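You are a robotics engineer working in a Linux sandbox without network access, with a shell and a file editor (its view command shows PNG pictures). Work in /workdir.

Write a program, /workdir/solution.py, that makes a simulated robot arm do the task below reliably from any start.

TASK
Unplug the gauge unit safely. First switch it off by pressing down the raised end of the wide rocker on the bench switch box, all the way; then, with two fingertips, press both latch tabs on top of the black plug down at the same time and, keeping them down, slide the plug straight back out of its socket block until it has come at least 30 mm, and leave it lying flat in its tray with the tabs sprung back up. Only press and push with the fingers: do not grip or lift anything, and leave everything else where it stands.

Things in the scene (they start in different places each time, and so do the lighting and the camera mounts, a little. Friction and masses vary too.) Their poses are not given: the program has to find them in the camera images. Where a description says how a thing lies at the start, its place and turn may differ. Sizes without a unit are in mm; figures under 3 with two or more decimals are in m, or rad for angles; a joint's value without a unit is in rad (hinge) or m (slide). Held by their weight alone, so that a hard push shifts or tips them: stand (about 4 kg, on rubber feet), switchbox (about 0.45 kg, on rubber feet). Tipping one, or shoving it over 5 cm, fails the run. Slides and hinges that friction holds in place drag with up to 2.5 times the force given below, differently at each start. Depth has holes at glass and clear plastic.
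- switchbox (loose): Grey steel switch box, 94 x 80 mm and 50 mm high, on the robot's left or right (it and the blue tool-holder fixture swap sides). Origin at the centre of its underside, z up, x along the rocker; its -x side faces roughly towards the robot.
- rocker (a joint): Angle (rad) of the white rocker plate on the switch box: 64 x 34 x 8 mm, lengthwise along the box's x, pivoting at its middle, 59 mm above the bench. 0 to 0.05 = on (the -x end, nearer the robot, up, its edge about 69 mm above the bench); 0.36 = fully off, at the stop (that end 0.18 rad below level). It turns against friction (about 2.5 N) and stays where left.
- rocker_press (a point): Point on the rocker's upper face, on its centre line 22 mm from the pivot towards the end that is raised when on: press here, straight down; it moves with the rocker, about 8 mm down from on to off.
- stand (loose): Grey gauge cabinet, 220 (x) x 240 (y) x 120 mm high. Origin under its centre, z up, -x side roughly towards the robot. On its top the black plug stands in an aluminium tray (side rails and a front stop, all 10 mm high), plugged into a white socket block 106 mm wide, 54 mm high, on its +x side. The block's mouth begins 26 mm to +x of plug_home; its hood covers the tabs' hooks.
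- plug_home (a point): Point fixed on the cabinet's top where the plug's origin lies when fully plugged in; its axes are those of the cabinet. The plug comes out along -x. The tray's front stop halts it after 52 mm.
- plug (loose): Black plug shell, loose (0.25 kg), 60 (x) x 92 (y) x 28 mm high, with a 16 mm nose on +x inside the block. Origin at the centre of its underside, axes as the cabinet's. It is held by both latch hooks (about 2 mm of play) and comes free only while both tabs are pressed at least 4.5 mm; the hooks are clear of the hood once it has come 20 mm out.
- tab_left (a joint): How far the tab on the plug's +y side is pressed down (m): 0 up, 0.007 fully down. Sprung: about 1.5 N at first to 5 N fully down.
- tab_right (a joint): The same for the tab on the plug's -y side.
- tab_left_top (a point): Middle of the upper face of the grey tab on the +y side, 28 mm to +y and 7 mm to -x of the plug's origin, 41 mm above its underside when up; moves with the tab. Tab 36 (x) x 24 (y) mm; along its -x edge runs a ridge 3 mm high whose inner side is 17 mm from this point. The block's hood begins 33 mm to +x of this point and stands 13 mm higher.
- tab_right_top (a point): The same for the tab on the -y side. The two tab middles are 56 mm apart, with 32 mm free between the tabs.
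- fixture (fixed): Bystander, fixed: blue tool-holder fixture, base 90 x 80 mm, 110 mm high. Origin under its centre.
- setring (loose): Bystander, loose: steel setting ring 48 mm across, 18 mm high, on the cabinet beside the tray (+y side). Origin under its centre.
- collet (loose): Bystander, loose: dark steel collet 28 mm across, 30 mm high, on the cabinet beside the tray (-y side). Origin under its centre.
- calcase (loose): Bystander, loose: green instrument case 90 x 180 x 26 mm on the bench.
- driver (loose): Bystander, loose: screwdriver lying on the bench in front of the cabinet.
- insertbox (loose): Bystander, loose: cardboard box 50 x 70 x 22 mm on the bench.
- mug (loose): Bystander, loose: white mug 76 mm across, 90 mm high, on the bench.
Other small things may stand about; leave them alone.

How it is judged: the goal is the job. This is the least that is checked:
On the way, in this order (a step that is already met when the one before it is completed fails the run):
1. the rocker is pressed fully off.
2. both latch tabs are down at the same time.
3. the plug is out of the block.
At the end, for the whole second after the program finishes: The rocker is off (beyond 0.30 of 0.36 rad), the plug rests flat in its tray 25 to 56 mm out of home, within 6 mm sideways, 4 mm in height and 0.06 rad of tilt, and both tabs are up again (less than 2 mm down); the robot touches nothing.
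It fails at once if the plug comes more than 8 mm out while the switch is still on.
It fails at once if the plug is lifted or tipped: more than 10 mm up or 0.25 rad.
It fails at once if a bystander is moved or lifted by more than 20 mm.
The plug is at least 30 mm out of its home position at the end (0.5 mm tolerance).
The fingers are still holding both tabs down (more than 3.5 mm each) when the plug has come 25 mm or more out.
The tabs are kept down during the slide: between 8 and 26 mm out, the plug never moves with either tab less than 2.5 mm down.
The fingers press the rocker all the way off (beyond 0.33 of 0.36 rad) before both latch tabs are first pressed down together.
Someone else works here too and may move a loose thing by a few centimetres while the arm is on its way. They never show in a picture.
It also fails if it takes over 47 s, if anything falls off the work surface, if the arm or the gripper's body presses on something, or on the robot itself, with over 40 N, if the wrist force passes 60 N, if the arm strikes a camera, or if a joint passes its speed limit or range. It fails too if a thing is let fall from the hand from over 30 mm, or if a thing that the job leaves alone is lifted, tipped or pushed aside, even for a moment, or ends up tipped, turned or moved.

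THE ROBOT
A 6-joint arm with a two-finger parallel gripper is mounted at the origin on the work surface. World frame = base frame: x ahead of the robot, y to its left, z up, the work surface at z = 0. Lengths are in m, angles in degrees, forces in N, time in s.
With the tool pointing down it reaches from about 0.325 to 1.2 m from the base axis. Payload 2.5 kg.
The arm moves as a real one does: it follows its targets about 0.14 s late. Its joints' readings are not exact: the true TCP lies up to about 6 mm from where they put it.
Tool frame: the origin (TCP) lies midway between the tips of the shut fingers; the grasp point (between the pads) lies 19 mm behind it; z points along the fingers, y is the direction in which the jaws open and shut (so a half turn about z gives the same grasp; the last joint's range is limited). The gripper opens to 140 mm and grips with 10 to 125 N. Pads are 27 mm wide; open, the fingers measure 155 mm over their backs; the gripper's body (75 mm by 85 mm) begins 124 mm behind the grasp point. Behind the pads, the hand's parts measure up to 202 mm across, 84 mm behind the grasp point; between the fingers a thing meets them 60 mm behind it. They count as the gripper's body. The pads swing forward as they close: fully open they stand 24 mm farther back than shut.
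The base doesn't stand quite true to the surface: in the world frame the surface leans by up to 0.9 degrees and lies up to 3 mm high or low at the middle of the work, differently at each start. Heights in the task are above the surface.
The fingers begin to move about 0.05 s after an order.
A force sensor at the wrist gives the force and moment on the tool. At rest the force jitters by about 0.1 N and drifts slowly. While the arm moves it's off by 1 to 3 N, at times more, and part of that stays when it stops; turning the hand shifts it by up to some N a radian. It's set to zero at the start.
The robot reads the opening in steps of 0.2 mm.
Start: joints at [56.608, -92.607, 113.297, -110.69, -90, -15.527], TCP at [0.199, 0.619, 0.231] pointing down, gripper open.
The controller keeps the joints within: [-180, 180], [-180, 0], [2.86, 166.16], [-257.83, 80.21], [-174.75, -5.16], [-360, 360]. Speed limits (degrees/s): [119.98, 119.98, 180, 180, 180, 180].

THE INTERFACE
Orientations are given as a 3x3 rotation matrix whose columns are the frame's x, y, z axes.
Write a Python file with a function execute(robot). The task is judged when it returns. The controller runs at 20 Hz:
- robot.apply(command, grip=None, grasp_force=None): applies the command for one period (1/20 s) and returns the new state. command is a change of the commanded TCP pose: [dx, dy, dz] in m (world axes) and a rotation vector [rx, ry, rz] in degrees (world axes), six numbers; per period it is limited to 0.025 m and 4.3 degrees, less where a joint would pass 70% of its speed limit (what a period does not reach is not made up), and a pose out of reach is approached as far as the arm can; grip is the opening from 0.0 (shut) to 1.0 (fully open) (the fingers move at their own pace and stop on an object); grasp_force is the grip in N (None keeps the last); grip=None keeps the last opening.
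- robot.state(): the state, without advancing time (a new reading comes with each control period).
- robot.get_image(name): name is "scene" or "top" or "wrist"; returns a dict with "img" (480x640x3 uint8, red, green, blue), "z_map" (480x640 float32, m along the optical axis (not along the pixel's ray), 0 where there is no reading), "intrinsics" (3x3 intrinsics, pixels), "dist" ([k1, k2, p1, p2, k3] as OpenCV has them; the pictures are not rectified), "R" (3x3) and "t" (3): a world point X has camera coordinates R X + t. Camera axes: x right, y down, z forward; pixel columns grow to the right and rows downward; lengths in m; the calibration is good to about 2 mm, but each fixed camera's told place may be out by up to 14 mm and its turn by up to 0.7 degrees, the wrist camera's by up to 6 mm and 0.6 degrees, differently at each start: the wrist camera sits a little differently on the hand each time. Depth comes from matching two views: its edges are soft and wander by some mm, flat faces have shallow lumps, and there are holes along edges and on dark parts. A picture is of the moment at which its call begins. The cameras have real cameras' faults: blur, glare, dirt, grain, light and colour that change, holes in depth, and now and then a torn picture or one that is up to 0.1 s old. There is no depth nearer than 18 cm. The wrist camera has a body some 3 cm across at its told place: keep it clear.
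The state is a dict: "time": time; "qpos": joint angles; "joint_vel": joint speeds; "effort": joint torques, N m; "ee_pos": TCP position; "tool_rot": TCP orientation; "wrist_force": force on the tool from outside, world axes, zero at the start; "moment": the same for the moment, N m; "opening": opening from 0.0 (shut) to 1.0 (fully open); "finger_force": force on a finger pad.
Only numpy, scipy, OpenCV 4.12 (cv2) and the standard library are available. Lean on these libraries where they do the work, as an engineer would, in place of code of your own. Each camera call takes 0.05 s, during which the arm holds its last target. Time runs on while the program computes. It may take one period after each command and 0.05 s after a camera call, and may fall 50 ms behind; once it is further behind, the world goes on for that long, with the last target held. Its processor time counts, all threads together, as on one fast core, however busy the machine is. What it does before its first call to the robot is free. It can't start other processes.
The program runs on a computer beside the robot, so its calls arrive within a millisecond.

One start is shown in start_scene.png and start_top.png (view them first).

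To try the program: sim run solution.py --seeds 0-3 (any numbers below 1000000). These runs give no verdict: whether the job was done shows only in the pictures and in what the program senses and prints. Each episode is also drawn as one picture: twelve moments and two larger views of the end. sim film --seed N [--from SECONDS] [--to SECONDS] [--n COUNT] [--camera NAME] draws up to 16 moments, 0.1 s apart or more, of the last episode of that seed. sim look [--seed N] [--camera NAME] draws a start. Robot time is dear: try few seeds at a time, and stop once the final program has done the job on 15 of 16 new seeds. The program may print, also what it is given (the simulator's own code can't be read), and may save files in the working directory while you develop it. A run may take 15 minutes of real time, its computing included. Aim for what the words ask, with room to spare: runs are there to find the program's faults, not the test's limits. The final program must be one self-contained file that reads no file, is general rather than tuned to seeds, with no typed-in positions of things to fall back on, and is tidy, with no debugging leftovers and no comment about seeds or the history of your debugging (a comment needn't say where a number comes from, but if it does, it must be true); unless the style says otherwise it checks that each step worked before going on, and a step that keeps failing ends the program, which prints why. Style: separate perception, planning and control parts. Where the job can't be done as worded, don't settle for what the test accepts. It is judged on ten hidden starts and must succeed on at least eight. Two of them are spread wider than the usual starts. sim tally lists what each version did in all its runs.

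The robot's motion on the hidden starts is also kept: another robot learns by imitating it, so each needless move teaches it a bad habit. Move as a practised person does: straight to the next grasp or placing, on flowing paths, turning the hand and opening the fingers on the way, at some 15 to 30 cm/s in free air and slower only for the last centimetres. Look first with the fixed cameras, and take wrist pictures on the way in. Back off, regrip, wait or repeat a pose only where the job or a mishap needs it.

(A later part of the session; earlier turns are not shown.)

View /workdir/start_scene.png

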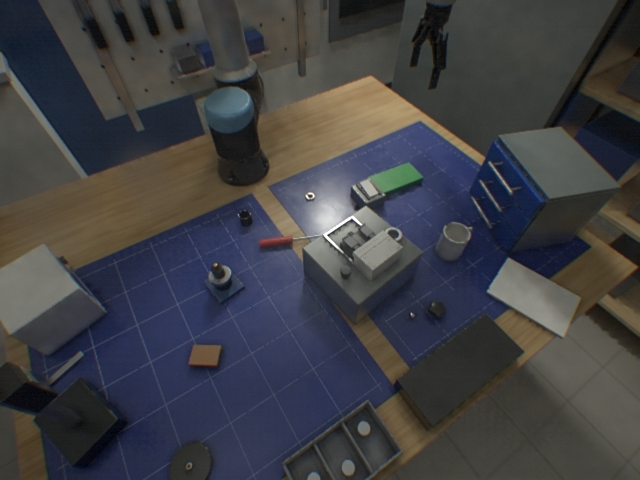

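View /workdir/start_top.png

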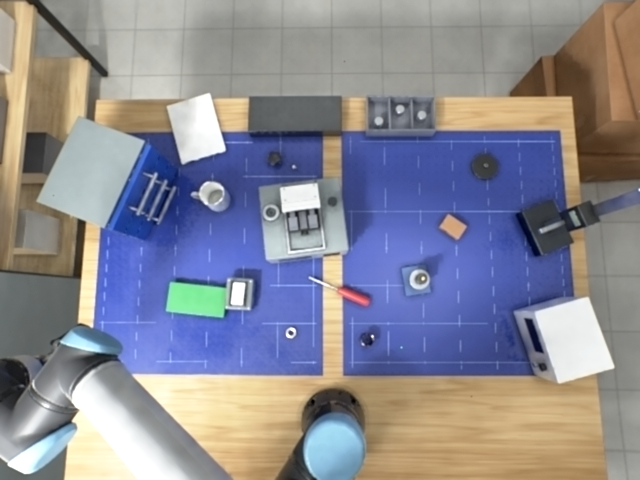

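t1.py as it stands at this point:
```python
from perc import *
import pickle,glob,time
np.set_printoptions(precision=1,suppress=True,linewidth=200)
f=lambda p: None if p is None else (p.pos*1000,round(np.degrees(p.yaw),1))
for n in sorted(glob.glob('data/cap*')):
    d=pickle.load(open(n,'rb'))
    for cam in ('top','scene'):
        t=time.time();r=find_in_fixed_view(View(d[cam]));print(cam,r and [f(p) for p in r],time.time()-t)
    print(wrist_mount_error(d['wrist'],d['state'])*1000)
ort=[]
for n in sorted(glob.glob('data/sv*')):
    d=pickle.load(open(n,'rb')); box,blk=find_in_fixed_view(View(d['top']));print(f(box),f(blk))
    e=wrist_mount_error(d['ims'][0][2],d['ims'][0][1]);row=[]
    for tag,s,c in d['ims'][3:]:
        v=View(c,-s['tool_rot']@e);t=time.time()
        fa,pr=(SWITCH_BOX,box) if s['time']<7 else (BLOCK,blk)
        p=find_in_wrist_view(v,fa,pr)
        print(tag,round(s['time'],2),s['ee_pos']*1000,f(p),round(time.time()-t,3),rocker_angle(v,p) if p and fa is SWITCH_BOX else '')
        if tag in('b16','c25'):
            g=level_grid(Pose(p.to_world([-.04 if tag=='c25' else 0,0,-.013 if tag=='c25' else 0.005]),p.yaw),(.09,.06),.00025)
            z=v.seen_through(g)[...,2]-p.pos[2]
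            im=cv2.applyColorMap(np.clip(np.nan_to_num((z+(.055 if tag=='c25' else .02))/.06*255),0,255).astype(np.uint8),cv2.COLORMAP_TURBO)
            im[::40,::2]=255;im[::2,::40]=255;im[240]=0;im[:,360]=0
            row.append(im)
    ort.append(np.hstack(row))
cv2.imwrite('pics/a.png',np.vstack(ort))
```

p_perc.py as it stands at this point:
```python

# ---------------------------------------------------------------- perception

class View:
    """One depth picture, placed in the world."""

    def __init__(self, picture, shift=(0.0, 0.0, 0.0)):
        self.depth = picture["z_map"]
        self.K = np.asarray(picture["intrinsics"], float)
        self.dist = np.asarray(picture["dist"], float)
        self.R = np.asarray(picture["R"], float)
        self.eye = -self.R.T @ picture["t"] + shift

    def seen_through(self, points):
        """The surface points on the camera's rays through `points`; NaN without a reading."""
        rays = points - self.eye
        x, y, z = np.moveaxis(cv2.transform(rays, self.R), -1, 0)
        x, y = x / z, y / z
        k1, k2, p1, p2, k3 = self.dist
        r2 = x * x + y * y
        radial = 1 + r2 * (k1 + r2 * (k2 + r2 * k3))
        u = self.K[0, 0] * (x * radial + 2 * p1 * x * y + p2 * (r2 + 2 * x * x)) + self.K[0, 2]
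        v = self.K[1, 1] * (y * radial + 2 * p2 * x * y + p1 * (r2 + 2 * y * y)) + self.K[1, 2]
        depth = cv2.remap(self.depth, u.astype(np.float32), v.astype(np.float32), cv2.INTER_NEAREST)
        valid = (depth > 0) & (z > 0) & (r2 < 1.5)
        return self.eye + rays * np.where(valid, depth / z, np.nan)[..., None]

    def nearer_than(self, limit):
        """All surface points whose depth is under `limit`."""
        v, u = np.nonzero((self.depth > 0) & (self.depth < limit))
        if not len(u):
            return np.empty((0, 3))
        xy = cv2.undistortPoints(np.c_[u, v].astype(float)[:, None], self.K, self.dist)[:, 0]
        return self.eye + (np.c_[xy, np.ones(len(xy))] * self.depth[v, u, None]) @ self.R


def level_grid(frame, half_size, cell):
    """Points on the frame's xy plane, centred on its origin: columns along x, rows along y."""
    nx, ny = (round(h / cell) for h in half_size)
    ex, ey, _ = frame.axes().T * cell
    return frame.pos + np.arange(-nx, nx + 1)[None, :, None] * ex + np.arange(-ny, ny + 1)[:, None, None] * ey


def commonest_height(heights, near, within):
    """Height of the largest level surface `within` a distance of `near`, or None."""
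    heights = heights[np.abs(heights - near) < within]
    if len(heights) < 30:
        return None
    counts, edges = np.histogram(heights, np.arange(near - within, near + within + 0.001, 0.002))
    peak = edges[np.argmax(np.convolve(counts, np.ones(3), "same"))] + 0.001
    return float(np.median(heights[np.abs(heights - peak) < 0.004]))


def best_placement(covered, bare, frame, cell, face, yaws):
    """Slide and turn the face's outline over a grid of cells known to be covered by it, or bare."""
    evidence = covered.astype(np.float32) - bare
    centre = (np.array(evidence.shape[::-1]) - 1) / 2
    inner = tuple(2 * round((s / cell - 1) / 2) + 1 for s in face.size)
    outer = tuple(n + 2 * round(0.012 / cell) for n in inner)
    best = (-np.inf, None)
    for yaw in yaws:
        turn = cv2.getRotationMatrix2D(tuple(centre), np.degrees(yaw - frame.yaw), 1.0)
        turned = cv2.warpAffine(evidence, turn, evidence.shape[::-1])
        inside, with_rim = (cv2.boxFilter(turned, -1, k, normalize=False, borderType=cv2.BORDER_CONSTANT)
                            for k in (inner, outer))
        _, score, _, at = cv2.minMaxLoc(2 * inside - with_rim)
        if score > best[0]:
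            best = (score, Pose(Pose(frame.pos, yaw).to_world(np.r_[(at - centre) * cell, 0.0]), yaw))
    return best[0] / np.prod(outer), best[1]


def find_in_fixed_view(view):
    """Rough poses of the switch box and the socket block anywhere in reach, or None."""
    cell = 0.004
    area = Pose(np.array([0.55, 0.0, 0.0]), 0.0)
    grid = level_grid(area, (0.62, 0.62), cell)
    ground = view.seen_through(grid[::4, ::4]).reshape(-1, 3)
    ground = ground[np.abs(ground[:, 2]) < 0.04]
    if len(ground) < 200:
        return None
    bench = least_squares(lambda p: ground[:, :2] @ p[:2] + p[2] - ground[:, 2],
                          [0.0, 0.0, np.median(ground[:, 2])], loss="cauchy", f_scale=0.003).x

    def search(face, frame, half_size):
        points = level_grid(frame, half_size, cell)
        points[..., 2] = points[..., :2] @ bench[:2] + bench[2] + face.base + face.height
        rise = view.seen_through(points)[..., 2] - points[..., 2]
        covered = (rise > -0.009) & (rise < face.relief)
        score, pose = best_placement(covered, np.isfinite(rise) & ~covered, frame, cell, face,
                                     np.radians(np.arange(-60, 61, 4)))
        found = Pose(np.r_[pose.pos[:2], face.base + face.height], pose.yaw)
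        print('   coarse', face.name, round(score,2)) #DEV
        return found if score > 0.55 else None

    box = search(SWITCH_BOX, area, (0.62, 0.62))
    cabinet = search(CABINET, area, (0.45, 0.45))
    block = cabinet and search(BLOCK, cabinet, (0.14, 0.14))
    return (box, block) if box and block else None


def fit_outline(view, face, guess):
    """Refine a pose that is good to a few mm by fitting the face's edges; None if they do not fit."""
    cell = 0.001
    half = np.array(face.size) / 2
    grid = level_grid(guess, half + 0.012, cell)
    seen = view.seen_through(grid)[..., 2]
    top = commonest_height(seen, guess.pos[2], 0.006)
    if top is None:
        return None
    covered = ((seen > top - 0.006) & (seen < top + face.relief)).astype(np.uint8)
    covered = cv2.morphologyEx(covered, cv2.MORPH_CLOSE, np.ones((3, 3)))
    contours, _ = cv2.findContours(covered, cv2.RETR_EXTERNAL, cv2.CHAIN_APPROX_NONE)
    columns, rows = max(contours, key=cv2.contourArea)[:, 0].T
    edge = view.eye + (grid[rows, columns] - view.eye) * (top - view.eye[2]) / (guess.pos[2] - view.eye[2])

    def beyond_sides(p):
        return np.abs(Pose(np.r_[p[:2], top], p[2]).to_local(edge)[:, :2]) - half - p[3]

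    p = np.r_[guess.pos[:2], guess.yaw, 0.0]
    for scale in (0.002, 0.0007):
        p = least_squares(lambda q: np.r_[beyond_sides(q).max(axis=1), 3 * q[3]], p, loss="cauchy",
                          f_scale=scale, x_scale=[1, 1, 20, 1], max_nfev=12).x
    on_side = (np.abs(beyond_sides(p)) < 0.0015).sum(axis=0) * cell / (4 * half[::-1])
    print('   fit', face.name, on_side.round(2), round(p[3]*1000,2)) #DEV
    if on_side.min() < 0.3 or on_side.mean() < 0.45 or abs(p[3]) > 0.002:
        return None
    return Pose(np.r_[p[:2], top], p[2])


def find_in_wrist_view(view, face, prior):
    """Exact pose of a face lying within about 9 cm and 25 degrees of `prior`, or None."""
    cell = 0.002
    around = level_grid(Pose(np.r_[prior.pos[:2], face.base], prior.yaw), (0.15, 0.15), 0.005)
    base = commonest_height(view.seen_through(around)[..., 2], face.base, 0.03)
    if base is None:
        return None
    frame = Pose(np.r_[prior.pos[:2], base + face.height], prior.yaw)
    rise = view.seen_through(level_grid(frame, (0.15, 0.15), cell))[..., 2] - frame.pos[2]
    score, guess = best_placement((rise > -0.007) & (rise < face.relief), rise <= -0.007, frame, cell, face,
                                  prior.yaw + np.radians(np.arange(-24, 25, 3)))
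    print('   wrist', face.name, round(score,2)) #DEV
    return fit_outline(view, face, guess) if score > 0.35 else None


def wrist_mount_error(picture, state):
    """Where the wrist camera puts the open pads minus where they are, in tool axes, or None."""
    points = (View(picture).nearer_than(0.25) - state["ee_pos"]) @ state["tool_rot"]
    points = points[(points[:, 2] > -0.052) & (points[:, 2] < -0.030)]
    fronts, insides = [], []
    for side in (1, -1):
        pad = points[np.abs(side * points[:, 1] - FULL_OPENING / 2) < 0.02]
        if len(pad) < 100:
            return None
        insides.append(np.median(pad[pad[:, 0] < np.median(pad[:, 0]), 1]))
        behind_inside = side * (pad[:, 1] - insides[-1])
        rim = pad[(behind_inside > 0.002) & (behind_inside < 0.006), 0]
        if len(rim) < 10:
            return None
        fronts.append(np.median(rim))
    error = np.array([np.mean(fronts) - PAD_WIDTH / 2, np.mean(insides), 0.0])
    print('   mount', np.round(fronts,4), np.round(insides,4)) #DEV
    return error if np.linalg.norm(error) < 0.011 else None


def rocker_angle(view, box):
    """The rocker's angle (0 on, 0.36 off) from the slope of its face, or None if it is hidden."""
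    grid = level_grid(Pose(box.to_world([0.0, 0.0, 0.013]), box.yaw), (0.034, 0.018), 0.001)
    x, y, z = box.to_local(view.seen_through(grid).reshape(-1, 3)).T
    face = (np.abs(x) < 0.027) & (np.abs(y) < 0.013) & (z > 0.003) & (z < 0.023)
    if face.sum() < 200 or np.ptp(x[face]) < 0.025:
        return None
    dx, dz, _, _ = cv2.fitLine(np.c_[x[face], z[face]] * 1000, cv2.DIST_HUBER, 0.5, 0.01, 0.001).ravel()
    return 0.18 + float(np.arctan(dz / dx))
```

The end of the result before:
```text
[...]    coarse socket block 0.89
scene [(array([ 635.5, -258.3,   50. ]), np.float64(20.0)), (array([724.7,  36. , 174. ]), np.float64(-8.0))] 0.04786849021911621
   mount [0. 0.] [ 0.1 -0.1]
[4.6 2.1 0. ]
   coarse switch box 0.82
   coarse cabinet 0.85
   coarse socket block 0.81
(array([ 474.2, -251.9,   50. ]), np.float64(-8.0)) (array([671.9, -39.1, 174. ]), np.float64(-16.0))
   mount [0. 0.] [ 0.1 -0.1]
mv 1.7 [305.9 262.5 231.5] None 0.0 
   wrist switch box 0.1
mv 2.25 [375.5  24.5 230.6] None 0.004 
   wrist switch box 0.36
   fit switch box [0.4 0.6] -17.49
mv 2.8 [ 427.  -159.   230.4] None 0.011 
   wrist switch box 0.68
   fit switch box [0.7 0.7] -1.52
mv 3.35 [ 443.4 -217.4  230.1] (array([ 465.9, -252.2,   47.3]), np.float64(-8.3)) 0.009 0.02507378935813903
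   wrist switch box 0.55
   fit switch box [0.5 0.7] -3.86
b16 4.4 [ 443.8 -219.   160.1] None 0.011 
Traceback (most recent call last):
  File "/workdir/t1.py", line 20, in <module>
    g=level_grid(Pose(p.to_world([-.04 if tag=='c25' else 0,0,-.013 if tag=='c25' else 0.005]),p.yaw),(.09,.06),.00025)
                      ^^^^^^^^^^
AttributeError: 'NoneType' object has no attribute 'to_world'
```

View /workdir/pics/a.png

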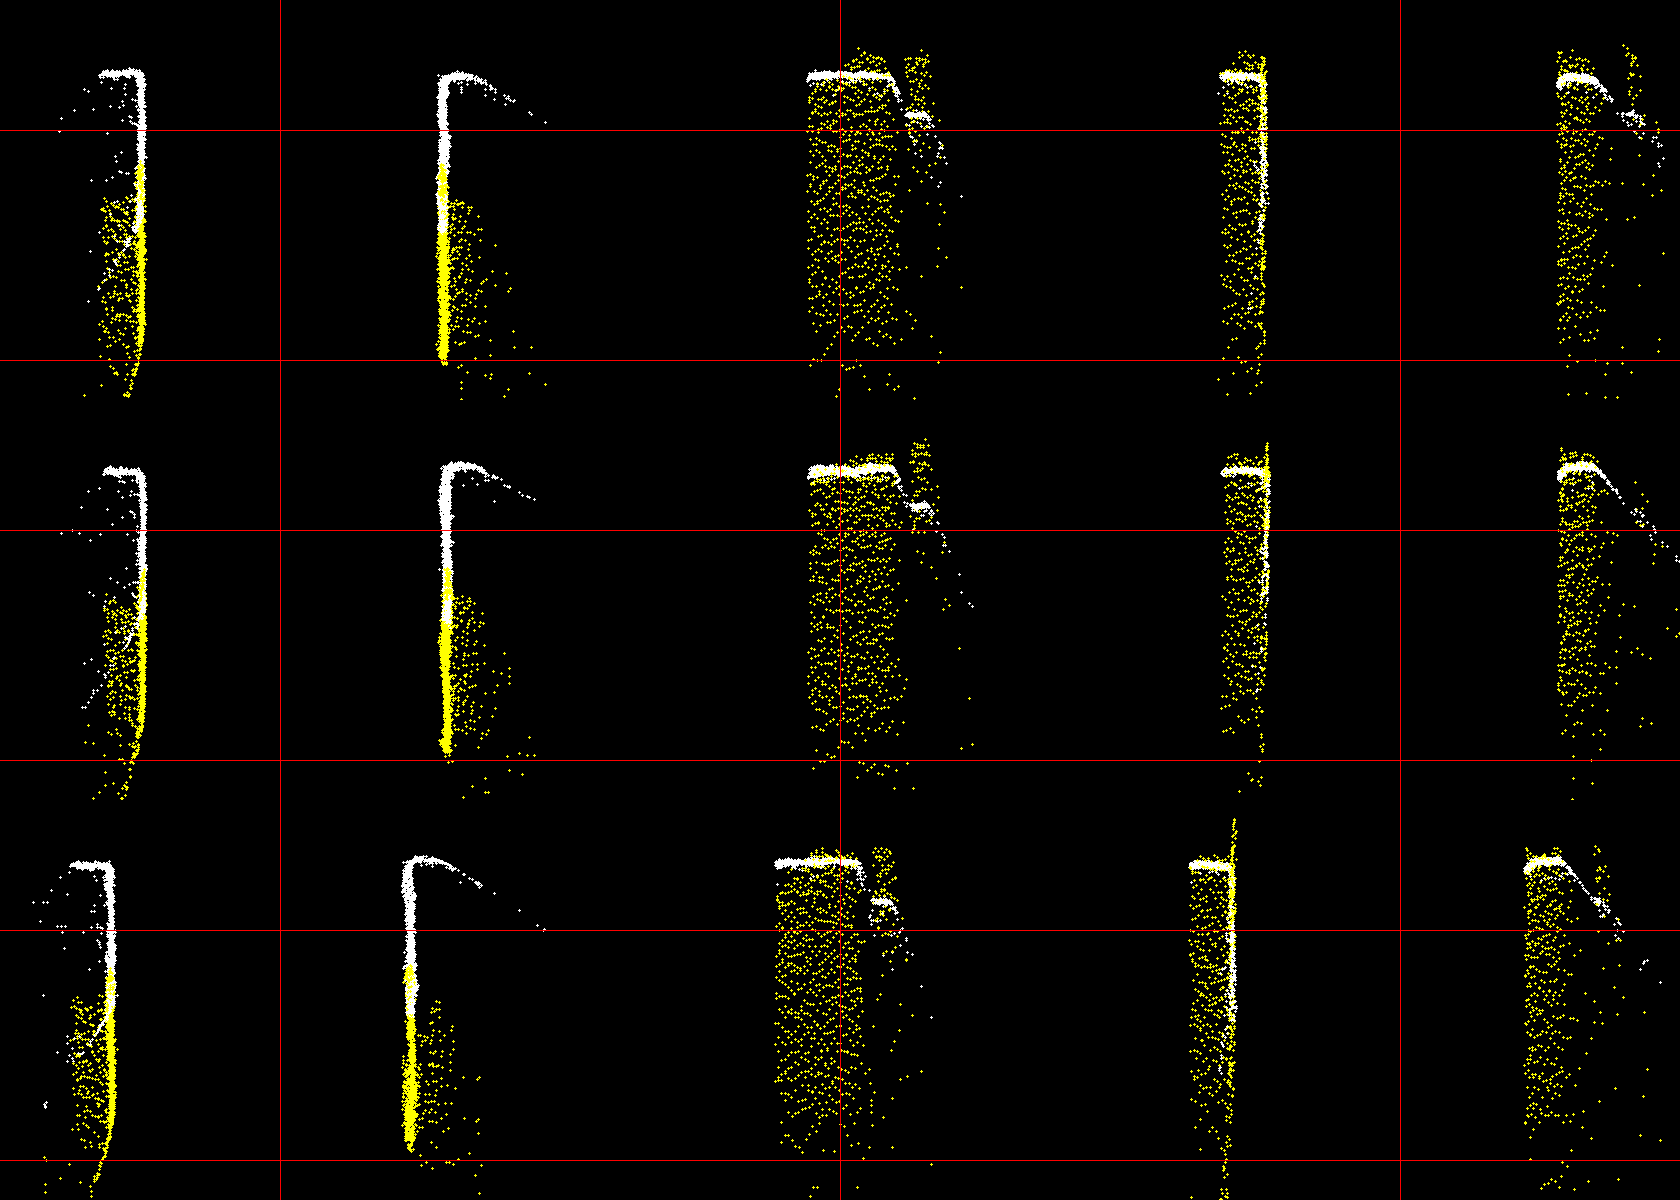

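```bash
cd /workdir; python3 - <<'E'
s=open('p_perc.py').read()
a=s.index("    def beyond_sides(p):");b=s.index("def find_in_wrist_view")
s=s[:a]+'''    def beyond_sides(p, points):
        return np.abs(Pose(np.r_[p[:2], top], p[2]).to_local(points)[:, :2]) - half

    p = np.r_[guess.pos[:2], guess.yaw]
    for gate in (0.005, 0.003):  # outlines of the fingers and their shadows fall outside the gate
        near = edge[np.abs(beyond_sides(p, edge).max(axis=1)) < gate]
        if len(near) < 60:
            return None
        p = least_squares(lambda q: beyond_sides(q, near).max(axis=1), p, loss="cauchy",
                          f_scale=0.0015, x_scale=[1, 1, 20], max_nfev=12).x
    share_seen = (np.abs(beyond_sides(p, edge)) < 0.002).sum(axis=0) * cell / (4 * half[::-1])
    print('   fit', face.name, share_seen.round(2), [round(1000*np.median(np.r_[0,beyond_sides(p,near)[(abs(beyond_sides(p,near)[:,k])<.003)&(sg*Pose(np.r_[p[:2], top], p[2]).to_local(near)[:,k]>0),k]]),1) for k in (0,1) for sg in (1,-1)]) #DEV
    return Pose(np.r_[p[:2], top], p[2]) if share_seen.min() > 0.3 else None


'''+s[b:]
open('p_perc.py','w').write(s)
E
cat p_head.py p_perc.py > perc.py; python3 t1.py | grep -v coarse | sed 's/np.float64//g;s/array//g' | tail -n +25
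```

View /workdir/pics/a.png

```text
(([ 474.2, -251.9,   50. ]), (-8.0)) (([671.9, -39.1, 174. ]), (-16.0))
   mount [0. 0.] [ 0.1 -0.1]
mv 1.7 [305.9 262.5 231.5] None 0.0 
   wrist switch box 0.1
mv 2.25 [375.5  24.5 230.6] None 0.004 
   wrist switch box 0.36
   fit switch box [0.3 0.4] [(0.0), (0.0), (0.0), (0.0)]
mv 2.8 [ 427.  -159.   230.4] (([ 463.8, -252.8,   47.6]), (-9.0)) 0.008 0.044180088043212884
   wrist switch box 0.68
   fit switch box [0.5 0.6] [(-0.5), (-2.3), (-0.5), (-1.7)]
mv 3.35 [ 443.4 -217.4  230.1] (([ 464.7, -253. ,   47.3]), (-7.4)) 0.008 0.025766752958297723
   wrist switch box 0.55
   fit switch box [0.5 0.5] [(-0.3), (-2.3), (-0.0), (0.0)]
b16 4.4 [ 443.8 -219.   160.1] (([ 464.1, -253.1,   47.6]), (-9.1)) 0.008 0.028693668842315667
   wrist switch box 0.55
   fit switch box [0.5 0.5] [(-0.1), (-2.5), (-0.1), (0.0)]
mvb 4.65 [ 444.  -219.2  158.7] (([ 464.1, -253.2,   47.5]), (-8.6)) 0.009 0.02299331903457641
   wrist switch box 0.51
   fit switch box [0.4 0.5] [(-0.1), (-2.6), (0.0), (0.0)]
mvb 4.9 [ 444.1 -219.2  143.9] (([ 463.7, -253.1,   47.5]), (-9.2)) 0.009 0.03181367397308349
   wrist switch box 0.47
   fit switch box [0.4 0.5] [(-0.0), (-2.6), (-0.0), (0.0)]
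mvb 5.15 [ 444.  -219.1  120.7] (([ 463.3, -252.7,   47.6]), (-8.2)) 0.008 0.021088771820068353
   wrist switch box 0.43
   fit switch box [0.4 0.5] [(0.1), (0.0), (0.0), (0.0)]
b11 5.6 [ 443.9 -219.1  110.1] (([ 463.2, -252.7,   47.7]), (-7.9)) 0.008 0.01722925186157226
   wrist switch box 0.37
   fit switch box [0.3 0.5] [(-0.1), (-2.3), (-0.1), (0.0)]
b085 6.45 [ 443.9 -219.    85.1] (([ 463.2, -252.8,   47.8]), (-8.8)) 0.008 0.024027131795883172
   wrist socket block 0.2
mv 7.9 [ 447.7 -213.7  250. ] None 0.004 
   wrist socket block 0.27
mv 8.35 [ 477.9 -170.6  250.1] None 0.004 
   wrist socket block 0.8
   fit socket block [0.7 0.8] [(-1.6), (-0.7), (-1.5), (-0.7)]
mv 8.8 [532.4 -92.1 250.2] (([667.6, -37.8, 174.7]), (-14.9)) 0.009 
   wrist socket block 0.91
   fit socket block [0.8 0.9] [(-1.6), (-1.2), (-1.1), (-1.1)]
mv 9.25 [580.8 -21.6 250.1] (([666.6, -37.5, 174.7]), (-14.0)) 0.01 
   wrist socket block 0.9
   fit socket block [0.6 0.9] [(-2.1), (-0.8), (-1.1), (-1.2)]
mv 9.7 [599.5   5.6 250.1] (([666.7, -37.5, 174.8]), (-13.3)) 0.01 
   wrist socket block 0.91
   fit socket block [0.5 0.9] [(-2.4), (-0.8), (-0.8), (-1.2)]
c25 10.05 [600.4   6.9 250.1] (([666.6, -37.6, 174.8]), (-14.7)) 0.012 
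   wrist socket block 0.91
   fit socket block [0.7 0.9] [(-1.0), (-2.0), (-0.9), (-1.2)]
mvc 10.3 [600.5   6.9 248.6] (([665. , -37.2, 174.8]), (-15.0)) 0.012 
   wrist socket block 0.91
   fit socket block [0.8 0.9] [(-1.3), (-1.7), (-1.3), (-1.4)]
mvc 10.55 [600.6   6.9 232.3] (([665.3, -37.3, 174.7]), (-14.9)) 0.01 
   wrist socket block 0.9
   fit socket block [0.7 0.9] [(-1.8), (-1.3), (-1.0), (-1.1)]
mvc 10.8 [600.5   6.9 206.8] (([666. , -37.3, 174.9]), (-13.5)) 0.011 
   wrist socket block 0.89
   fit socket block [0.7 0.9] [(-1.9), (-1.3), (-1.2), (-1.2)]
c195 11.25 [600.4   7.  195.1] (([666.3, -37.3, 174.9]), (-13.5)) 0.012 
(([476. , 317.9,  50. ]), (-4.0)) (([695.1,  41.6, 174. ]), (-16.0))
   mount [0. 0.] [ 0.1 -0.1]
   wrist switch box 0.52
   fit switch box [0.5 0.5] [(-0.0), (-2.0), (-0.3), (-1.5)]
mv 1.7 [306.3 493.1 230.8] (([457.8, 321.1,  57.2]), (-1.8)) 0.009 0.00982425391674041
   wrist switch box 0.6
   fit switch box [0.6 0.5] [(-0.3), (-1.5), (-0.0), (0.0)]
mv 2.25 [382.8 402.7 230.3] (([459.2, 320.2,  58.2]), (-2.9)) 0.008 0.012025587558746331
   wrist switch box 0.67
   fit switch box [0.5 0.6] [(-0.9), (-2.0), (-0.3), (-2.3)]
mv 2.8 [436.3 339.  230.1] (([460.8, 319.4,  58.6]), (-1.4)) 0.01 0.0066044855117797785
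   wrist switch box 0.79
   fit switch box [0.6 0.5] [(-1.7), (-1.1), (-0.3), (-1.0)]
mv 3.35 [453.2 318.9 230. ] (([461.8, 319.7,  58.7]), (-0.1)) 0.009 0.016351513862609857
   wrist switch box 0.69
   fit switch box [0.5 0.5] [(-0.6), (-2.4), (-0.1), (-2.9)]
b16 4.4 [453.7 318.3 160.1] (([461. , 319.6,  58.9]), (-2.3)) 0.01 0.009551756381988519
   wrist switch box 0.69
   fit switch box [0.6 0.6] [(-0.9), (-2.7), (-0.5), (-1.4)]
mvb 4.65 [453.8 318.3 158.6] (([461.1, 319.8,  58.9]), (-1.3)) 0.01 0.009254955053329461
   wrist switch box 0.66
   fit switch box [0.5 0.6] [(-0.9), (-2.5), (-0.2), (-1.9)]
mvb 4.9 [454.  318.4 143.9] (([461.3, 319.4,  58.9]), (-1.6)) 0.009 0.011961780786514276
   wrist switch box 0.63
   fit switch box [0.7 0.5] [(-0.9), (-1.9), (-0.1), (-2.9)]
mvb 5.15 [453.8 318.3 120.6] (([462.1, 319.6,  58.9]), (-2.5)) 0.009 0.008949809074401849
   wrist switch box 0.6
   fit switch box [0.7 0.6] [(-1.3), (-1.8), (-0.2), (-1.7)]
b11 5.6 [453.7 318.3 110. ] (([462.3, 319.7,  59. ]), (-2.0)) 0.009 0.007924370765686028
   wrist switch box 0.56
   fit switch box [0.5 0.5] [(-0.9), (-2.1), (0.0), (0.0)]
b085 6.45 [453.7 318.3  85. ] (([462.1, 319.6,  59.1]), (-2.6)) 0.009 0.012367986440658563
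   wrist socket block 0.09
mv 7.9 [458.  312.2 249.9] None 0.004 
   wrist socket block 0.29
mv 8.35 [492.7 263.6 250. ] None 0.004 
   wrist socket block 0.86
   fit socket block [0.9 0.9] [(-0.8), (-0.7), (-0.4), (-0.7)]
mv 8.8 [555.5 175.3 250.1] (([687.3,  47.7, 179.1]), (-17.0)) 0.008 
   wrist socket block 0.86
   fit socket block [0.7 0.8] [(-1.4), (-1.3), (-1.1), (-0.9)]
mv 9.25 [611.1  95.9 250. ] (([689.7,  46.7, 180.4]), (-17.6)) 0.01 
   wrist socket block 0.84
   fit socket block [0.8 0.8] [(-1.7), (-1.3), (-1.7), (-0.4)]
mv 9.7 [632.5  65.3 249.9] (([690.1,  46.9, 180.9]), (-15.9)) 0.009 
   wrist socket block 0.86
   fit socket block [0.6 0.7] [(-0.8), (-2.2), (-1.0), (-1.6)]
c25 10.05 [633.6  63.8 250. ] (([689.1,  46.7, 181. ]), (-17.2)) 0.01 
   wrist socket block 0.9
   fit socket block [0.8 1. ] [(-1.6), (-1.5), (-1.1), (-1.0)]
mvc 10.3 [633.7  63.8 248.5] (([689.8,  46.4, 181. ]), (-15.8)) 0.011 
   wrist socket block 0.86
   fit socket block [0.8 0.9] [(-1.8), (-1.3), (-1.1), (-1.0)]
mvc 10.55 [633.8  63.8 232.3] (([690. ,  46.2, 180.9]), (-16.5)) 0.01 
   wrist socket block 0.88
   fit socket block [0.9 0.8] [(-1.5), (-1.2), (-0.7), (-1.5)]
mvc 10.8 [633.6  63.8 206.6] (([689.9,  45.7, 181.2]), (-16.7)) 0.009 
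   wrist socket block 0.89
   fit socket block [0.7 0.9] [(-1.5), (-0.7), (-0.8), (-1.4)]
c195 11.25 [633.6  63.8 195. ] (([690.5,  45.8, 181.1]), (-16.1)) 0.01 
(([357.3, 295.1,  50. ]), (24.0)) (([702.6, 164.4, 174. ]), (16.0))
   mount [0. 0.] [ 0.1 -0.1]
   wrist switch box 0.1
mv 1.7 [257.9 478.4 230.9] None 0.004 
   wrist switch box 0.15
mv 2.25 [299.6 377.6 230.6] None 0.004 
   wrist switch box 0.59
   fit switch box [0.5 0.5] [(-0.0), (-2.9), (-0.3), (-2.4)]
mv 2.8 [328.6 306.8 230.2] (([365.3, 276.6,  54.9]), (25.9)) 0.009 -0.0007646006345748968
   wrist switch box 0.73
   fit switch box [0.5 0.5] [(-0.5), (-2.4), (-0.1), (-2.6)]
mv 3.35 [337.7 284.4 230. ] (([366.6, 276.4,  54.9]), (24.9)) 0.009 -0.016180462837219245
   wrist switch box 0.61
   fit switch box [0.5 0.5] [(-0.1), (0.0), (0.0), (-1.4)]
b16 4.4 [338.  283.8 160.2] (([365.8, 276.5,  54.9]), (25.3)) 0.008 -0.012657768726348884
   wrist switch box 0.62
   fit switch box [0.5 0.6] [(-0.3), (-2.8), (-0.3), (-1.4)]
mvb 4.65 [338.1 283.8 158.6] (([365.8, 276.9,  54.8]), (25.6)) 0.009 -0.01771495461463929
   wrist switch box 0.58
   fit switch box [0.5 0.5] [(-0.0), (-2.9), (-0.0), (0.0)]
mvb 4.9 [338.2 283.8 143.9] (([365.7, 276.1,  54.7]), (24.7)) 0.009 -0.01181716442108155
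   wrist switch box 0.53
   fit switch box [0.4 0.5] [(-0.2), (0.0), (-0.0), (0.0)]
mvb 5.15 [338.1 283.8 120.6] (([365.7, 276.4,  54.8]), (25.1)) 0.009 -0.012686289548873908
   wrist switch box 0.51
   fit switch box [0.4 0.5] [(-0.0), (0.0), (-0.1), (0.0)]
b11 5.6 [338.  283.8 110.1] (([365.6, 276.5,  54.8]), (25.1)) 0.008 -0.016124702692031867
   wrist switch box 0.46
   fit switch box [0.4 0.5] [(-0.0), (-1.5), (0.0), (0.0)]
b085 6.45 [337.9 283.7  85.1] (([365.6, 276.9,  54.7]), (24.9)) 0.008 -0.006081454157829291
   wrist socket block 0.07
mv 7.9 [345.2 280.5 250. ] None 0.004 
   wrist socket block 0.13
mv 8.35 [403.  254.1 250.2] None 0.004 
   wrist socket block 0.79
   fit socket block [0.8 0.7] [(-1.8), (-0.9), (-0.4), (-0.7)]
mv 8.8 [508.  205.7 250.4] (([713.4, 149.8, 175.1]), (15.9)) 0.008 
   wrist socket block 0.9
   fit socket block [0.7 0.9] [(-1.1), (-2.0), (-1.0), (-0.9)]
mv 9.25 [601.6 162.  250.2] (([714.7, 150.1, 175.4]), (15.2)) 0.01 
   wrist socket block 0.91
   fit socket block [0.6 0.8] [(-1.9), (-0.9), (-1.5), (-1.5)]
mv 9.7 [637.6 145.1 250. ] (([716.3, 150.2, 175.8]), (16.7)) 0.011 
   wrist socket block 0.9
   fit socket block [0.6 0.9] [(-2.6), (-0.3), (-1.7), (-1.2)]
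c25 10.05 [639.4 144.3 250. ] (([716.8, 150.6, 175.8]), (16.3)) 0.01 
   wrist socket block 0.9
   fit socket block [0.7 0.8] [(-1.8), (-0.8), (-1.8), (-1.1)]
mvc 10.3 [639.5 144.3 248.5] (([716.1, 150.5, 175.7]), (16.7)) 0.011 
   wrist socket block 0.9
   fit socket block [0.6 0.7] [(-2.2), (-0.7), (-1.9), (-1.1)]
mvc 10.55 [639.6 144.3 232.4] (([716.4, 150.7, 175.7]), (16.7)) 0.011 
   wrist socket block 0.89
   fit socket block [0.6 0.9] [(-2.1), (-0.7), (-1.1), (-1.6)]
mvc 10.8 [639.4 144.3 206.8] (([716.5, 149.8, 175.8]), (16.5)) 0.011 
   wrist socket block 0.9
   fit socket block [0.6 0.8] [(-0.7), (-2.7), (-1.0), (-1.8)]
c195 11.25 [639.3 144.3 195.1] (([714.9, 149.2, 175.8]), (15.3)) 0.009
```

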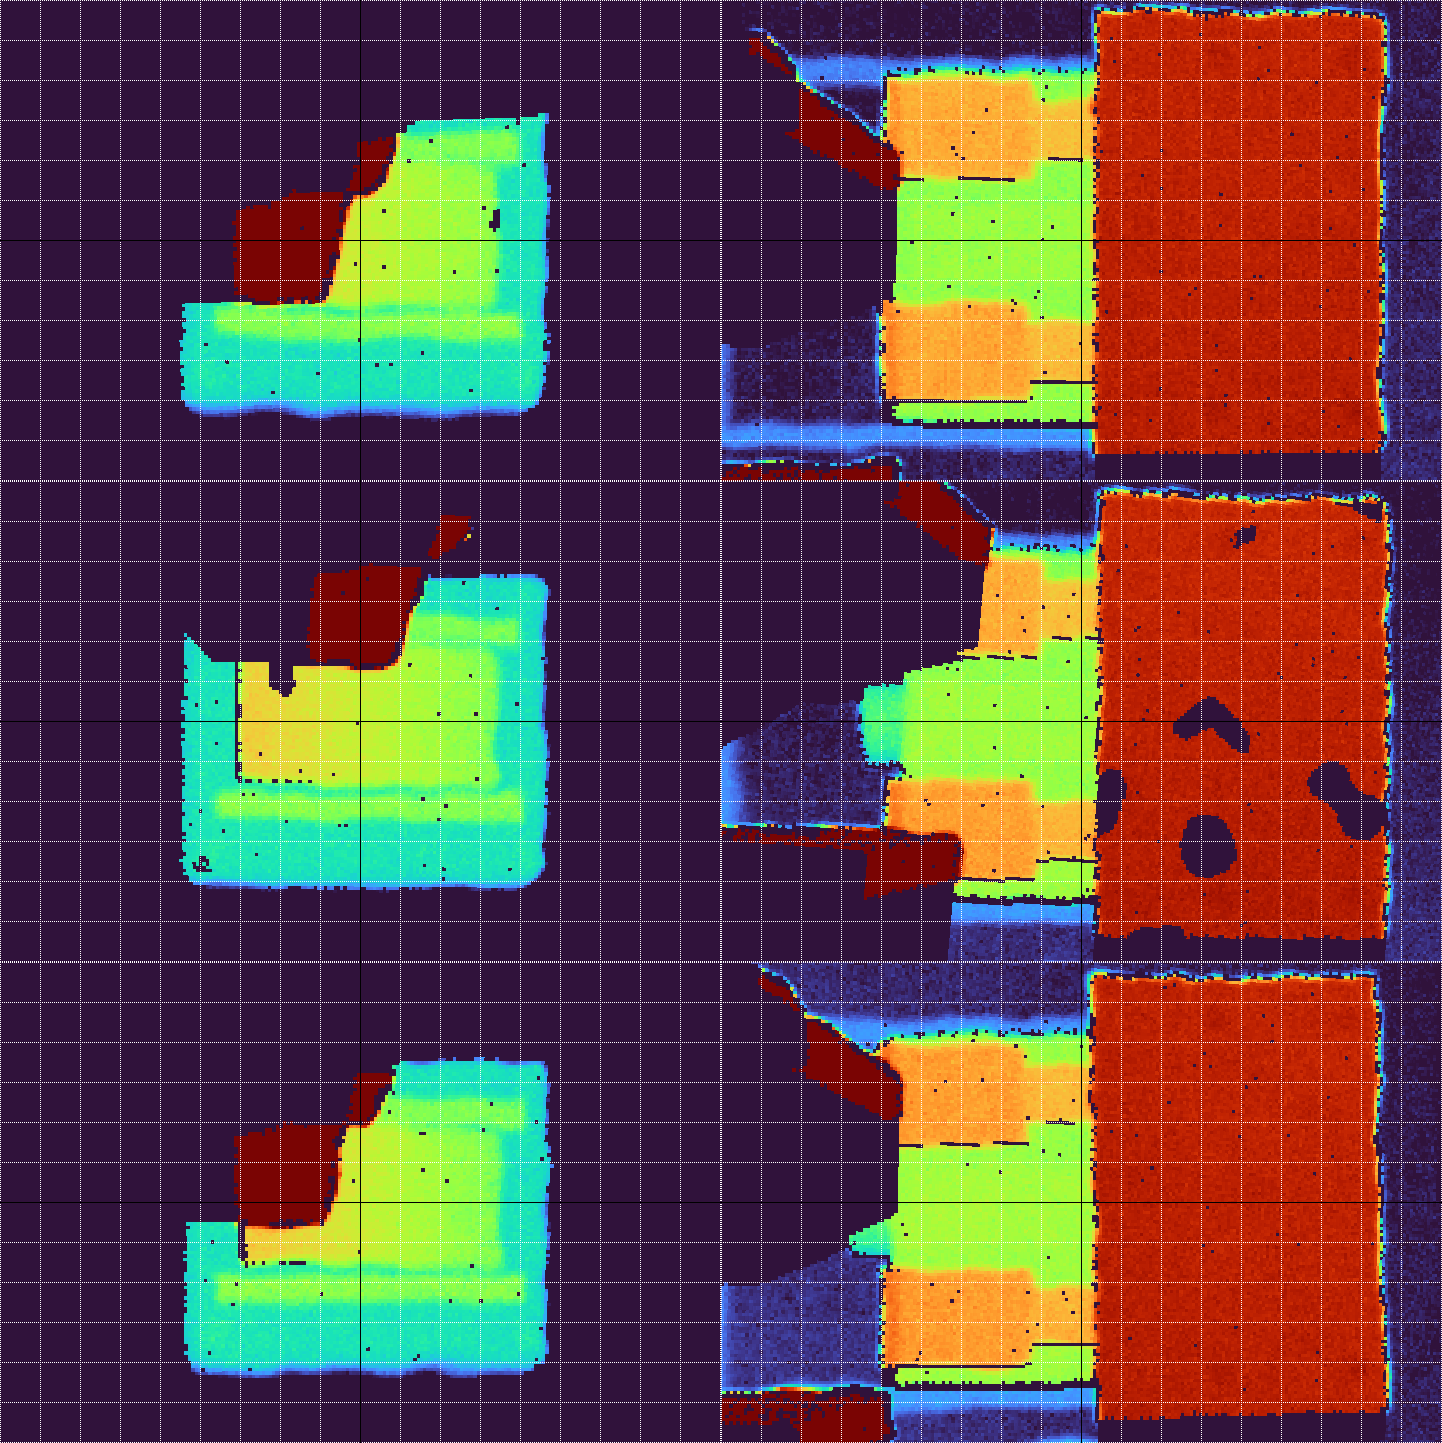

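```bash
cd /workdir; python3 - <<'E'
s=open('p_perc.py').read()
s=s.replace("    half = np.array(face.size) / 2\n","    half = np.array(face.size) / 2 - 0.0013  # soft depth edges make a face look smaller\n")
s+='''
class Tracker:
    """Running estimate of a face's pose that outvotes a single stale or torn picture."""

    def __init__(self, face, rough):
        self.face = face
        self.pose = rough
        self.readings = []

    def update(self, view):
        reading = find_in_wrist_view(view, self.face, self.pose)
        print('  read', self.face.name, reading and ((reading.pos*1000).round(1), round(np.degrees(reading.yaw),1))) #DEV
        if reading is None:
            return
        self.readings.append(np.r_[reading.pos, reading.yaw])
        x, y, _, yaw = np.median(self.readings[-3:], axis=0)
        self.pose = Pose(np.array([x, y, np.median([r[2] for r in self.readings])]), yaw)

    def confirmed(self):
        """Whether the last two readings both agree with the estimate."""
        return len(self.readings) >= 2 and all(
            np.linalg.norm(r[:2] - self.pose.pos[:2]) < 0.003 and abs(r[3] - self.pose.yaw) < 0.07
            for r in self.readings[-2:])

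'''
open('p_perc.py','w').write(s)
E
cat > p_plan.py <<'E'

# ------------------------------------------------------------------ planning

UP = np.array([0.0, 0.0, 1.0])
TRAVEL_HEIGHT = 0.23      # clears the socket block, the tallest thing on the way, by over 5 cm
MIN_REACH = 0.36          # the path keeps this far from the base axis
HOVER = 0.016             # the path ends this far above a thing; from there the hand goes by feel

CRUISE_SPEED = 0.27
FEEL_SPEED = 0.04
ACCELERATION = 0.6
TURN_RATE = np.radians(55)

ROCKER_PRESS = np.array([-0.022, 0.0, 0.017])   # from the middle of the switch box's top, when on
TAB_MIDDLE = np.array([-0.068, 0.0, -0.013])    # between the tabs, from the middle of the block's top
TAB_SPACING = 0.056
RIDGE_MARGIN = 0.003      # the pads land this far ahead of the tabs' middles, well clear of the ridges
PLUG_OUT_GOAL = 0.044     # the pads may slip 6.5 mm to the ridges; the tray's stop is at 52 mm


def rocker_hover(box):
    """Shut fingers lie across the rocker, so that they bear on it well away from its pivot."""
    return Pose(box.to_world(ROCKER_PRESS) + HOVER * UP, box.yaw + np.pi / 2)


def tabs_hover(block, plug_out):
    return Pose(block.to_world(TAB_MIDDLE + [RIDGE_MARGIN - plug_out, 0.0, HOVER]), block.yaw)


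def round_corners(corners, radius):
    """Points along a polyline whose corners are replaced by parabolas."""
    points = [corners[0]]
    u = np.linspace(0, 1, 25)[:, None]
    for i in range(1, len(corners) - 1):
        ends = []
        for j in (i - 1, i + 1):
            leg = corners[j] - corners[i]
            share = 0.9 if j in (0, len(corners) - 1) else 0.5
            ends.append(corners[i] + leg * min(share, radius / np.linalg.norm(leg)))
        points.extend((1 - u) ** 2 * ends[0] + 2 * u * (1 - u) * corners[i] + u ** 2 * ends[1])
    return np.array(points + [corners[-1]])


def route(start, goal):
    """Points of a path up to the travel height, across, and straight down to the goal."""
    if np.linalg.norm((goal - start)[:2]) < 0.05 and start[2] > goal[2] + 0.005:
        return round_corners([start, np.r_[goal[:2], (start[2] + goal[2]) / 2], goal], 0.11)
    a, b = (np.r_[p[:2], TRAVEL_HEIGHT] for p in (start, goal))
    corners = [start, a] if start[2] < TRAVEL_HEIGHT - 0.01 else [start]
    across = (b - a)[:2]
    along = -a[:2] @ across / max(across @ across, 1e-9)
    nearest = a[:2] + along * across
    if 0.1 < along < 0.9 and np.linalg.norm(nearest) < MIN_REACH:
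        corners.append(np.r_[nearest * (MIN_REACH + 0.01) / np.linalg.norm(nearest), TRAVEL_HEIGHT])
    return round_corners(corners + [b, goal], 0.11)


class Trajectory:
    """A path timed within the speed and acceleration limits, with the hand turning on the way."""

    def __init__(self, points, yaws, speeds):
        lengths = np.r_[0, np.cumsum(np.linalg.norm(np.diff(points, axis=0), axis=1))]
        s, ds = np.linspace(0, lengths[-1], 200, retstep=True)
        self.points = np.column_stack([np.interp(s, lengths, axis) for axis in points.T])
        self.length = lengths[-1]

        ramp = np.clip(s / (0.85 * self.length), 0, 1)
        turn_speed = np.minimum(1, 6 * np.minimum(ramp, 1 - ramp))
        self.yaws = yaws[0] + (yaws[1] - yaws[0]) * np.cumsum(turn_speed) / turn_speed.sum()

        bend = np.linalg.norm(np.gradient(np.gradient(self.points, ds, axis=0), ds, axis=0), axis=1)
        v = np.minimum(np.sqrt(1.5 * ACCELERATION / (bend + 1e-9)), CRUISE_SPEED)
        v = np.minimum(v, TURN_RATE / (np.abs(np.gradient(self.yaws, ds)) + 1e-9))
        v[0], v[-1] = speeds
        v = np.sqrt(np.min(v ** 2 + 2 * ACCELERATION * np.abs(s[:, None] - s), axis=1))
        self.times = np.r_[0, np.cumsum(2 * ds / (v[1:] + v[:-1]))]
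        self.duration = self.times[-1]

    def at(self, t):
        """The pose at time t, and the length of path still to go."""
        index = np.interp(t, self.times, np.arange(len(self.times)))
        *pos, yaw = (np.interp(index, np.arange(len(self.times)), values)
                     for values in (*self.points.T, self.yaws))
        return Pose(np.array(pos), yaw), self.length * (1 - index / (len(self.times) - 1))

E
cat > p_ctrl.py <<'E'

# ------------------------------------------------------------------- control

PERIOD = 0.05
LAG_PERIODS = 3


class Arm:
    """The robot with its tool pointing down, commanded by absolute poses."""

    def __init__(self, robot):
        self.robot = robot
        self.state = robot.state()
        x_axis = self.state["tool_rot"][:, 0]
        self.target = Pose(np.array(self.state["ee_pos"]), np.arctan2(x_axis[1], x_axis[0]))
        self.recent = deque([self.target.pos] * LAG_PERIODS, LAG_PERIODS)
        self.grip = None
        self.force_zero = np.zeros(3)
        self.mount_error = np.zeros(3)

    @property
    def pos(self):
        return self.state["ee_pos"]

    @property
    def force(self):
        return self.state["wrist_force"] - self.force_zero

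    def step(self, pos, yaw=None):
        """Command a pose for one period, as far as the controller's limits allow."""
        move = pos - self.target.pos
        move *= min(1.0, 0.024 / max(np.linalg.norm(move), 1e-9))
        turn = 0.0 if yaw is None else np.clip(np.degrees(yaw - self.target.yaw), -4.2, 4.2)
        self.state = self.robot.apply(np.r_[move, 0.0, 0.0, turn], grip=self.grip)
        self.target = Pose(self.target.pos + move, self.target.yaw + np.radians(turn))
        self.recent.append(self.target.pos)

    def look(self):
        """A wrist picture, corrected for the camera's mount error."""
        shift = -self.state["tool_rot"] @ self.mount_error
        return View(self.robot.get_image("wrist"), shift)


def approach(arm, tracker, hover, start_speed=0.0):
    """Fly to hover(thing's pose), taking wrist pictures on the way in and steering by them."""
    planned = hover(tracker.pose)
    path = Trajectory(route(arm.target.pos, planned.pos), (arm.target.yaw, planned.yaw),
                      (start_speed, FEEL_SPEED))
    correction, correction_step = np.zeros(4), np.zeros(4)
    t, tick, waited = 0.0, 0, 0.0
    while True:
        goal = hover(tracker.pose)
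        miss = np.r_[goal.pos - planned.pos, goal.yaw - planned.yaw] - correction
        sideways = np.linalg.norm(miss[:2])
        to_go = path.at(t)[1]
        if t >= path.duration:
            if tracker.confirmed() and sideways < 0.0015 and abs(miss[3]) < 0.03:
                return
            waited += PERIOD
            if waited > 2.0:
                raise Failure(f"the wrist camera cannot make out the {tracker.face.name}")

        # A picture costs a period without a command; the steps either side of it make that up.
        tick = (tick + 1) % 4 if to_go < 0.30 else 0
        if tick == 2:
            tracker.update(arm.look())
            continue
        pace = np.clip(1.5 - sideways / (0.3 * to_go + 0.002), 0.0, 1.0)
        t += PERIOD * pace * (1.5 if tick in (1, 3) else 1.0)
        correction_step = 0.4 * correction_step + 0.6 * np.clip(0.3 * miss, *np.outer([-1, 1], [0.005] * 3 + [0.02]))
        correction += correction_step
        pose = path.at(t)[0]
        arm.step(pose.pos + correction[:3], pose.yaw + correction[3])


def press(arm, stop_force, max_depth):
    """Go straight down until a hard stop pushes back with `stop_force`; False if there is none."""
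    floor = arm.target.pos[2] - max_depth
    for _ in range(LAG_PERIODS):
        arm.step(arm.target.pos - 0.025 * PERIOD * UP)
    arm.force_zero = arm.state["wrist_force"]
    while arm.force[2] < stop_force:
        if arm.target.pos[2] < floor:
            return False
        arm.step(arm.target.pos - 0.012 * PERIOD * UP)
    return True


def slide(arm, direction, distance, hold_force):
    start = arm.target.pos
    z = start[2]
    n = 30
    for i in range(1, n + 6):
        u = min(i / n, 1)
        if -arm.force @ direction > 30:
            return False
        z += np.clip(0.00001 * (arm.force[2] - hold_force), -0.0003, 0.0003)
        arm.step(np.r_[(start + direction * distance * u * u * (3 - 2 * u))[:2], z])
    return True


def lift(arm, height, end_speed=0.0):
    start = arm.target.pos
    path = Trajectory(np.array([start, start + height * UP]), (arm.target.yaw,) * 2, (0.0, end_speed))
    for t in np.arange(PERIOD, path.duration + PERIOD, PERIOD):
        arm.step(path.at(t)[0].pos)


def execute(robot):
    arm = Arm(robot)
    box, block = find_in_fixed_view(View(robot.get_image("top")))
    arm.mount_error = wrist_mount_error(robot.get_image("wrist"), arm.state)
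    box, block = Tracker(SWITCH_BOX, box), Tracker(BLOCK, block)
    arm.grip = 0.0
    approach(arm, box, rocker_hover)
    print(press(arm, 13, 0.04))
    for _ in range(6): arm.step(arm.target.pos)
    print(rocker_angle(arm.look(), box.pose))
    lift(arm, 0.02, 0.15)
    print(rocker_angle(arm.look(), box.pose))
    arm.grip = (TAB_SPACING - PAD_THICKNESS) / FULL_OPENING
    approach(arm, block, lambda p: tabs_hover(p, 0.0), 0.15)
    print(press(arm, 13, 0.04))
    for _ in range(6): arm.step(arm.target.pos)
    print(slide(arm, -block.pose.axes()[:, 0], PLUG_OUT_GOAL, 16))
    arm.look()
    lift(arm, 0.05)
    for _ in range(3): arm.step(arm.target.pos)
    arm.look()
E
cat > p_dev.py <<'E'

import pickle,time
_execute=execute
class _Rec:
    def __init__(s,r): s.r=r; s.log=[]; s.ims=[]
    def state(s): return s.r.state()
    def apply(s,c,**k):
        st=s.r.apply(c,**k); s.log.append((np.array(c),st)); return st
    def get_image(s,n):
        st=s.r.state(); im=s.r.get_image(n); s.ims.append((n,st,im)); return im
def execute(robot):
    r=_Rec(robot); name=f'data/run_{time.time():.3f}.pkl'; print(name)
    try: _execute(r)
    finally: pickle.dump(dict(log=r.log,ims=r.ims),open(name,'wb'))
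E
cat > build.sh <<'E'
cat p_head.py p_perc.py p_plan.py p_ctrl.py > full.py
cat full.py p_dev.py | grep -v "print('   " > dev.py
grep -v '#DEV' full.py > solution.py
E
sh build.sh; sim run dev.py --seeds 0-1
```

```text
seed 0: ran (13.85 s)
  peaks (forces smoothed over 0.04 s; joint_speed as a share of its limit): {'wrist_N': 39.46, 'joint_speed': 0.28}
  printed:
    data/run_1799213879.424.pkl
      read switch box (array([459. , 322.2,  57.2]), np.float64(-1.5))
      read switch box (array([459.5, 321.3,  57.8]), np.float64(-1.7))
      read switch box (array([459.7, 321.4,  58. ]), np.float64(-2.2))
      read switch box (array([460.5, 320.8,  58.2]), np.float64(-1.7))
      read switch box (array([461.3, 320.2,  58.4]), np.float64(-2.0))
      read switch box (array([461.9, 320.3,  58.6]), np.float64(-2.2))
    True
    0.357300363779068
    0.34948072612285613
      read socket block None
      read socket block None
      read socket block None
      read socket block (array([686.9,  48.2, 179. ]), np.float64(-16.7))
      read socket block (array([687.9,  47. , 179.4]), np.float64(-16.5))
      read socket block (array([688.3,  46.5, 179.8]), np.float64(-16.2))
      read socket block (array([689.3,  46.1, 180.2]), np.float64(-17.0))
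      read socket block (array([689.8,  46.2, 180.7]), np.float64(-16.6))
    True
    True
seed 1: ran (13.65 s)
  peaks (forces smoothed over 0.04 s; joint_speed as a share of its limit): {'wrist_N': 39.62, 'joint_speed': 0.45}
  printed:
    data/run_1799213879.421.pkl
      read switch box None
      read switch box None
      read switch box None
      read switch box (array([365.8, 278.1,  54.4]), np.float64(24.9))
      read switch box (array([366. , 278.6,  54.6]), np.float64(25.3))
      read switch box (array([366.7, 278. ,  54.7]), np.float64(25.2))
    True
    0.35136359214782714
    0.3477087843418121
      read socket block None
      read socket block None
      read socket block None
      read socket block (array([712.2, 150.9, 174.9]), np.float64(15.0))
      read socket block (array([713.5, 150. , 174.9]), np.float64(15.3))
      read socket block (array([714.4, 149.9, 175.1]), np.float64(15.8))
      read socket block (array([715.5, 149.6, 175.4]), np.float64(15.3))
      read socket block (array([715.7, 149.8, 175.6]), np.float64(15.7))
    True
    True
seed 0 drawn, picture: /workdir/pics/film_11_0.png
seed 1 drawn, picture: /workdir/pics/film_11_1.png
2 run
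```

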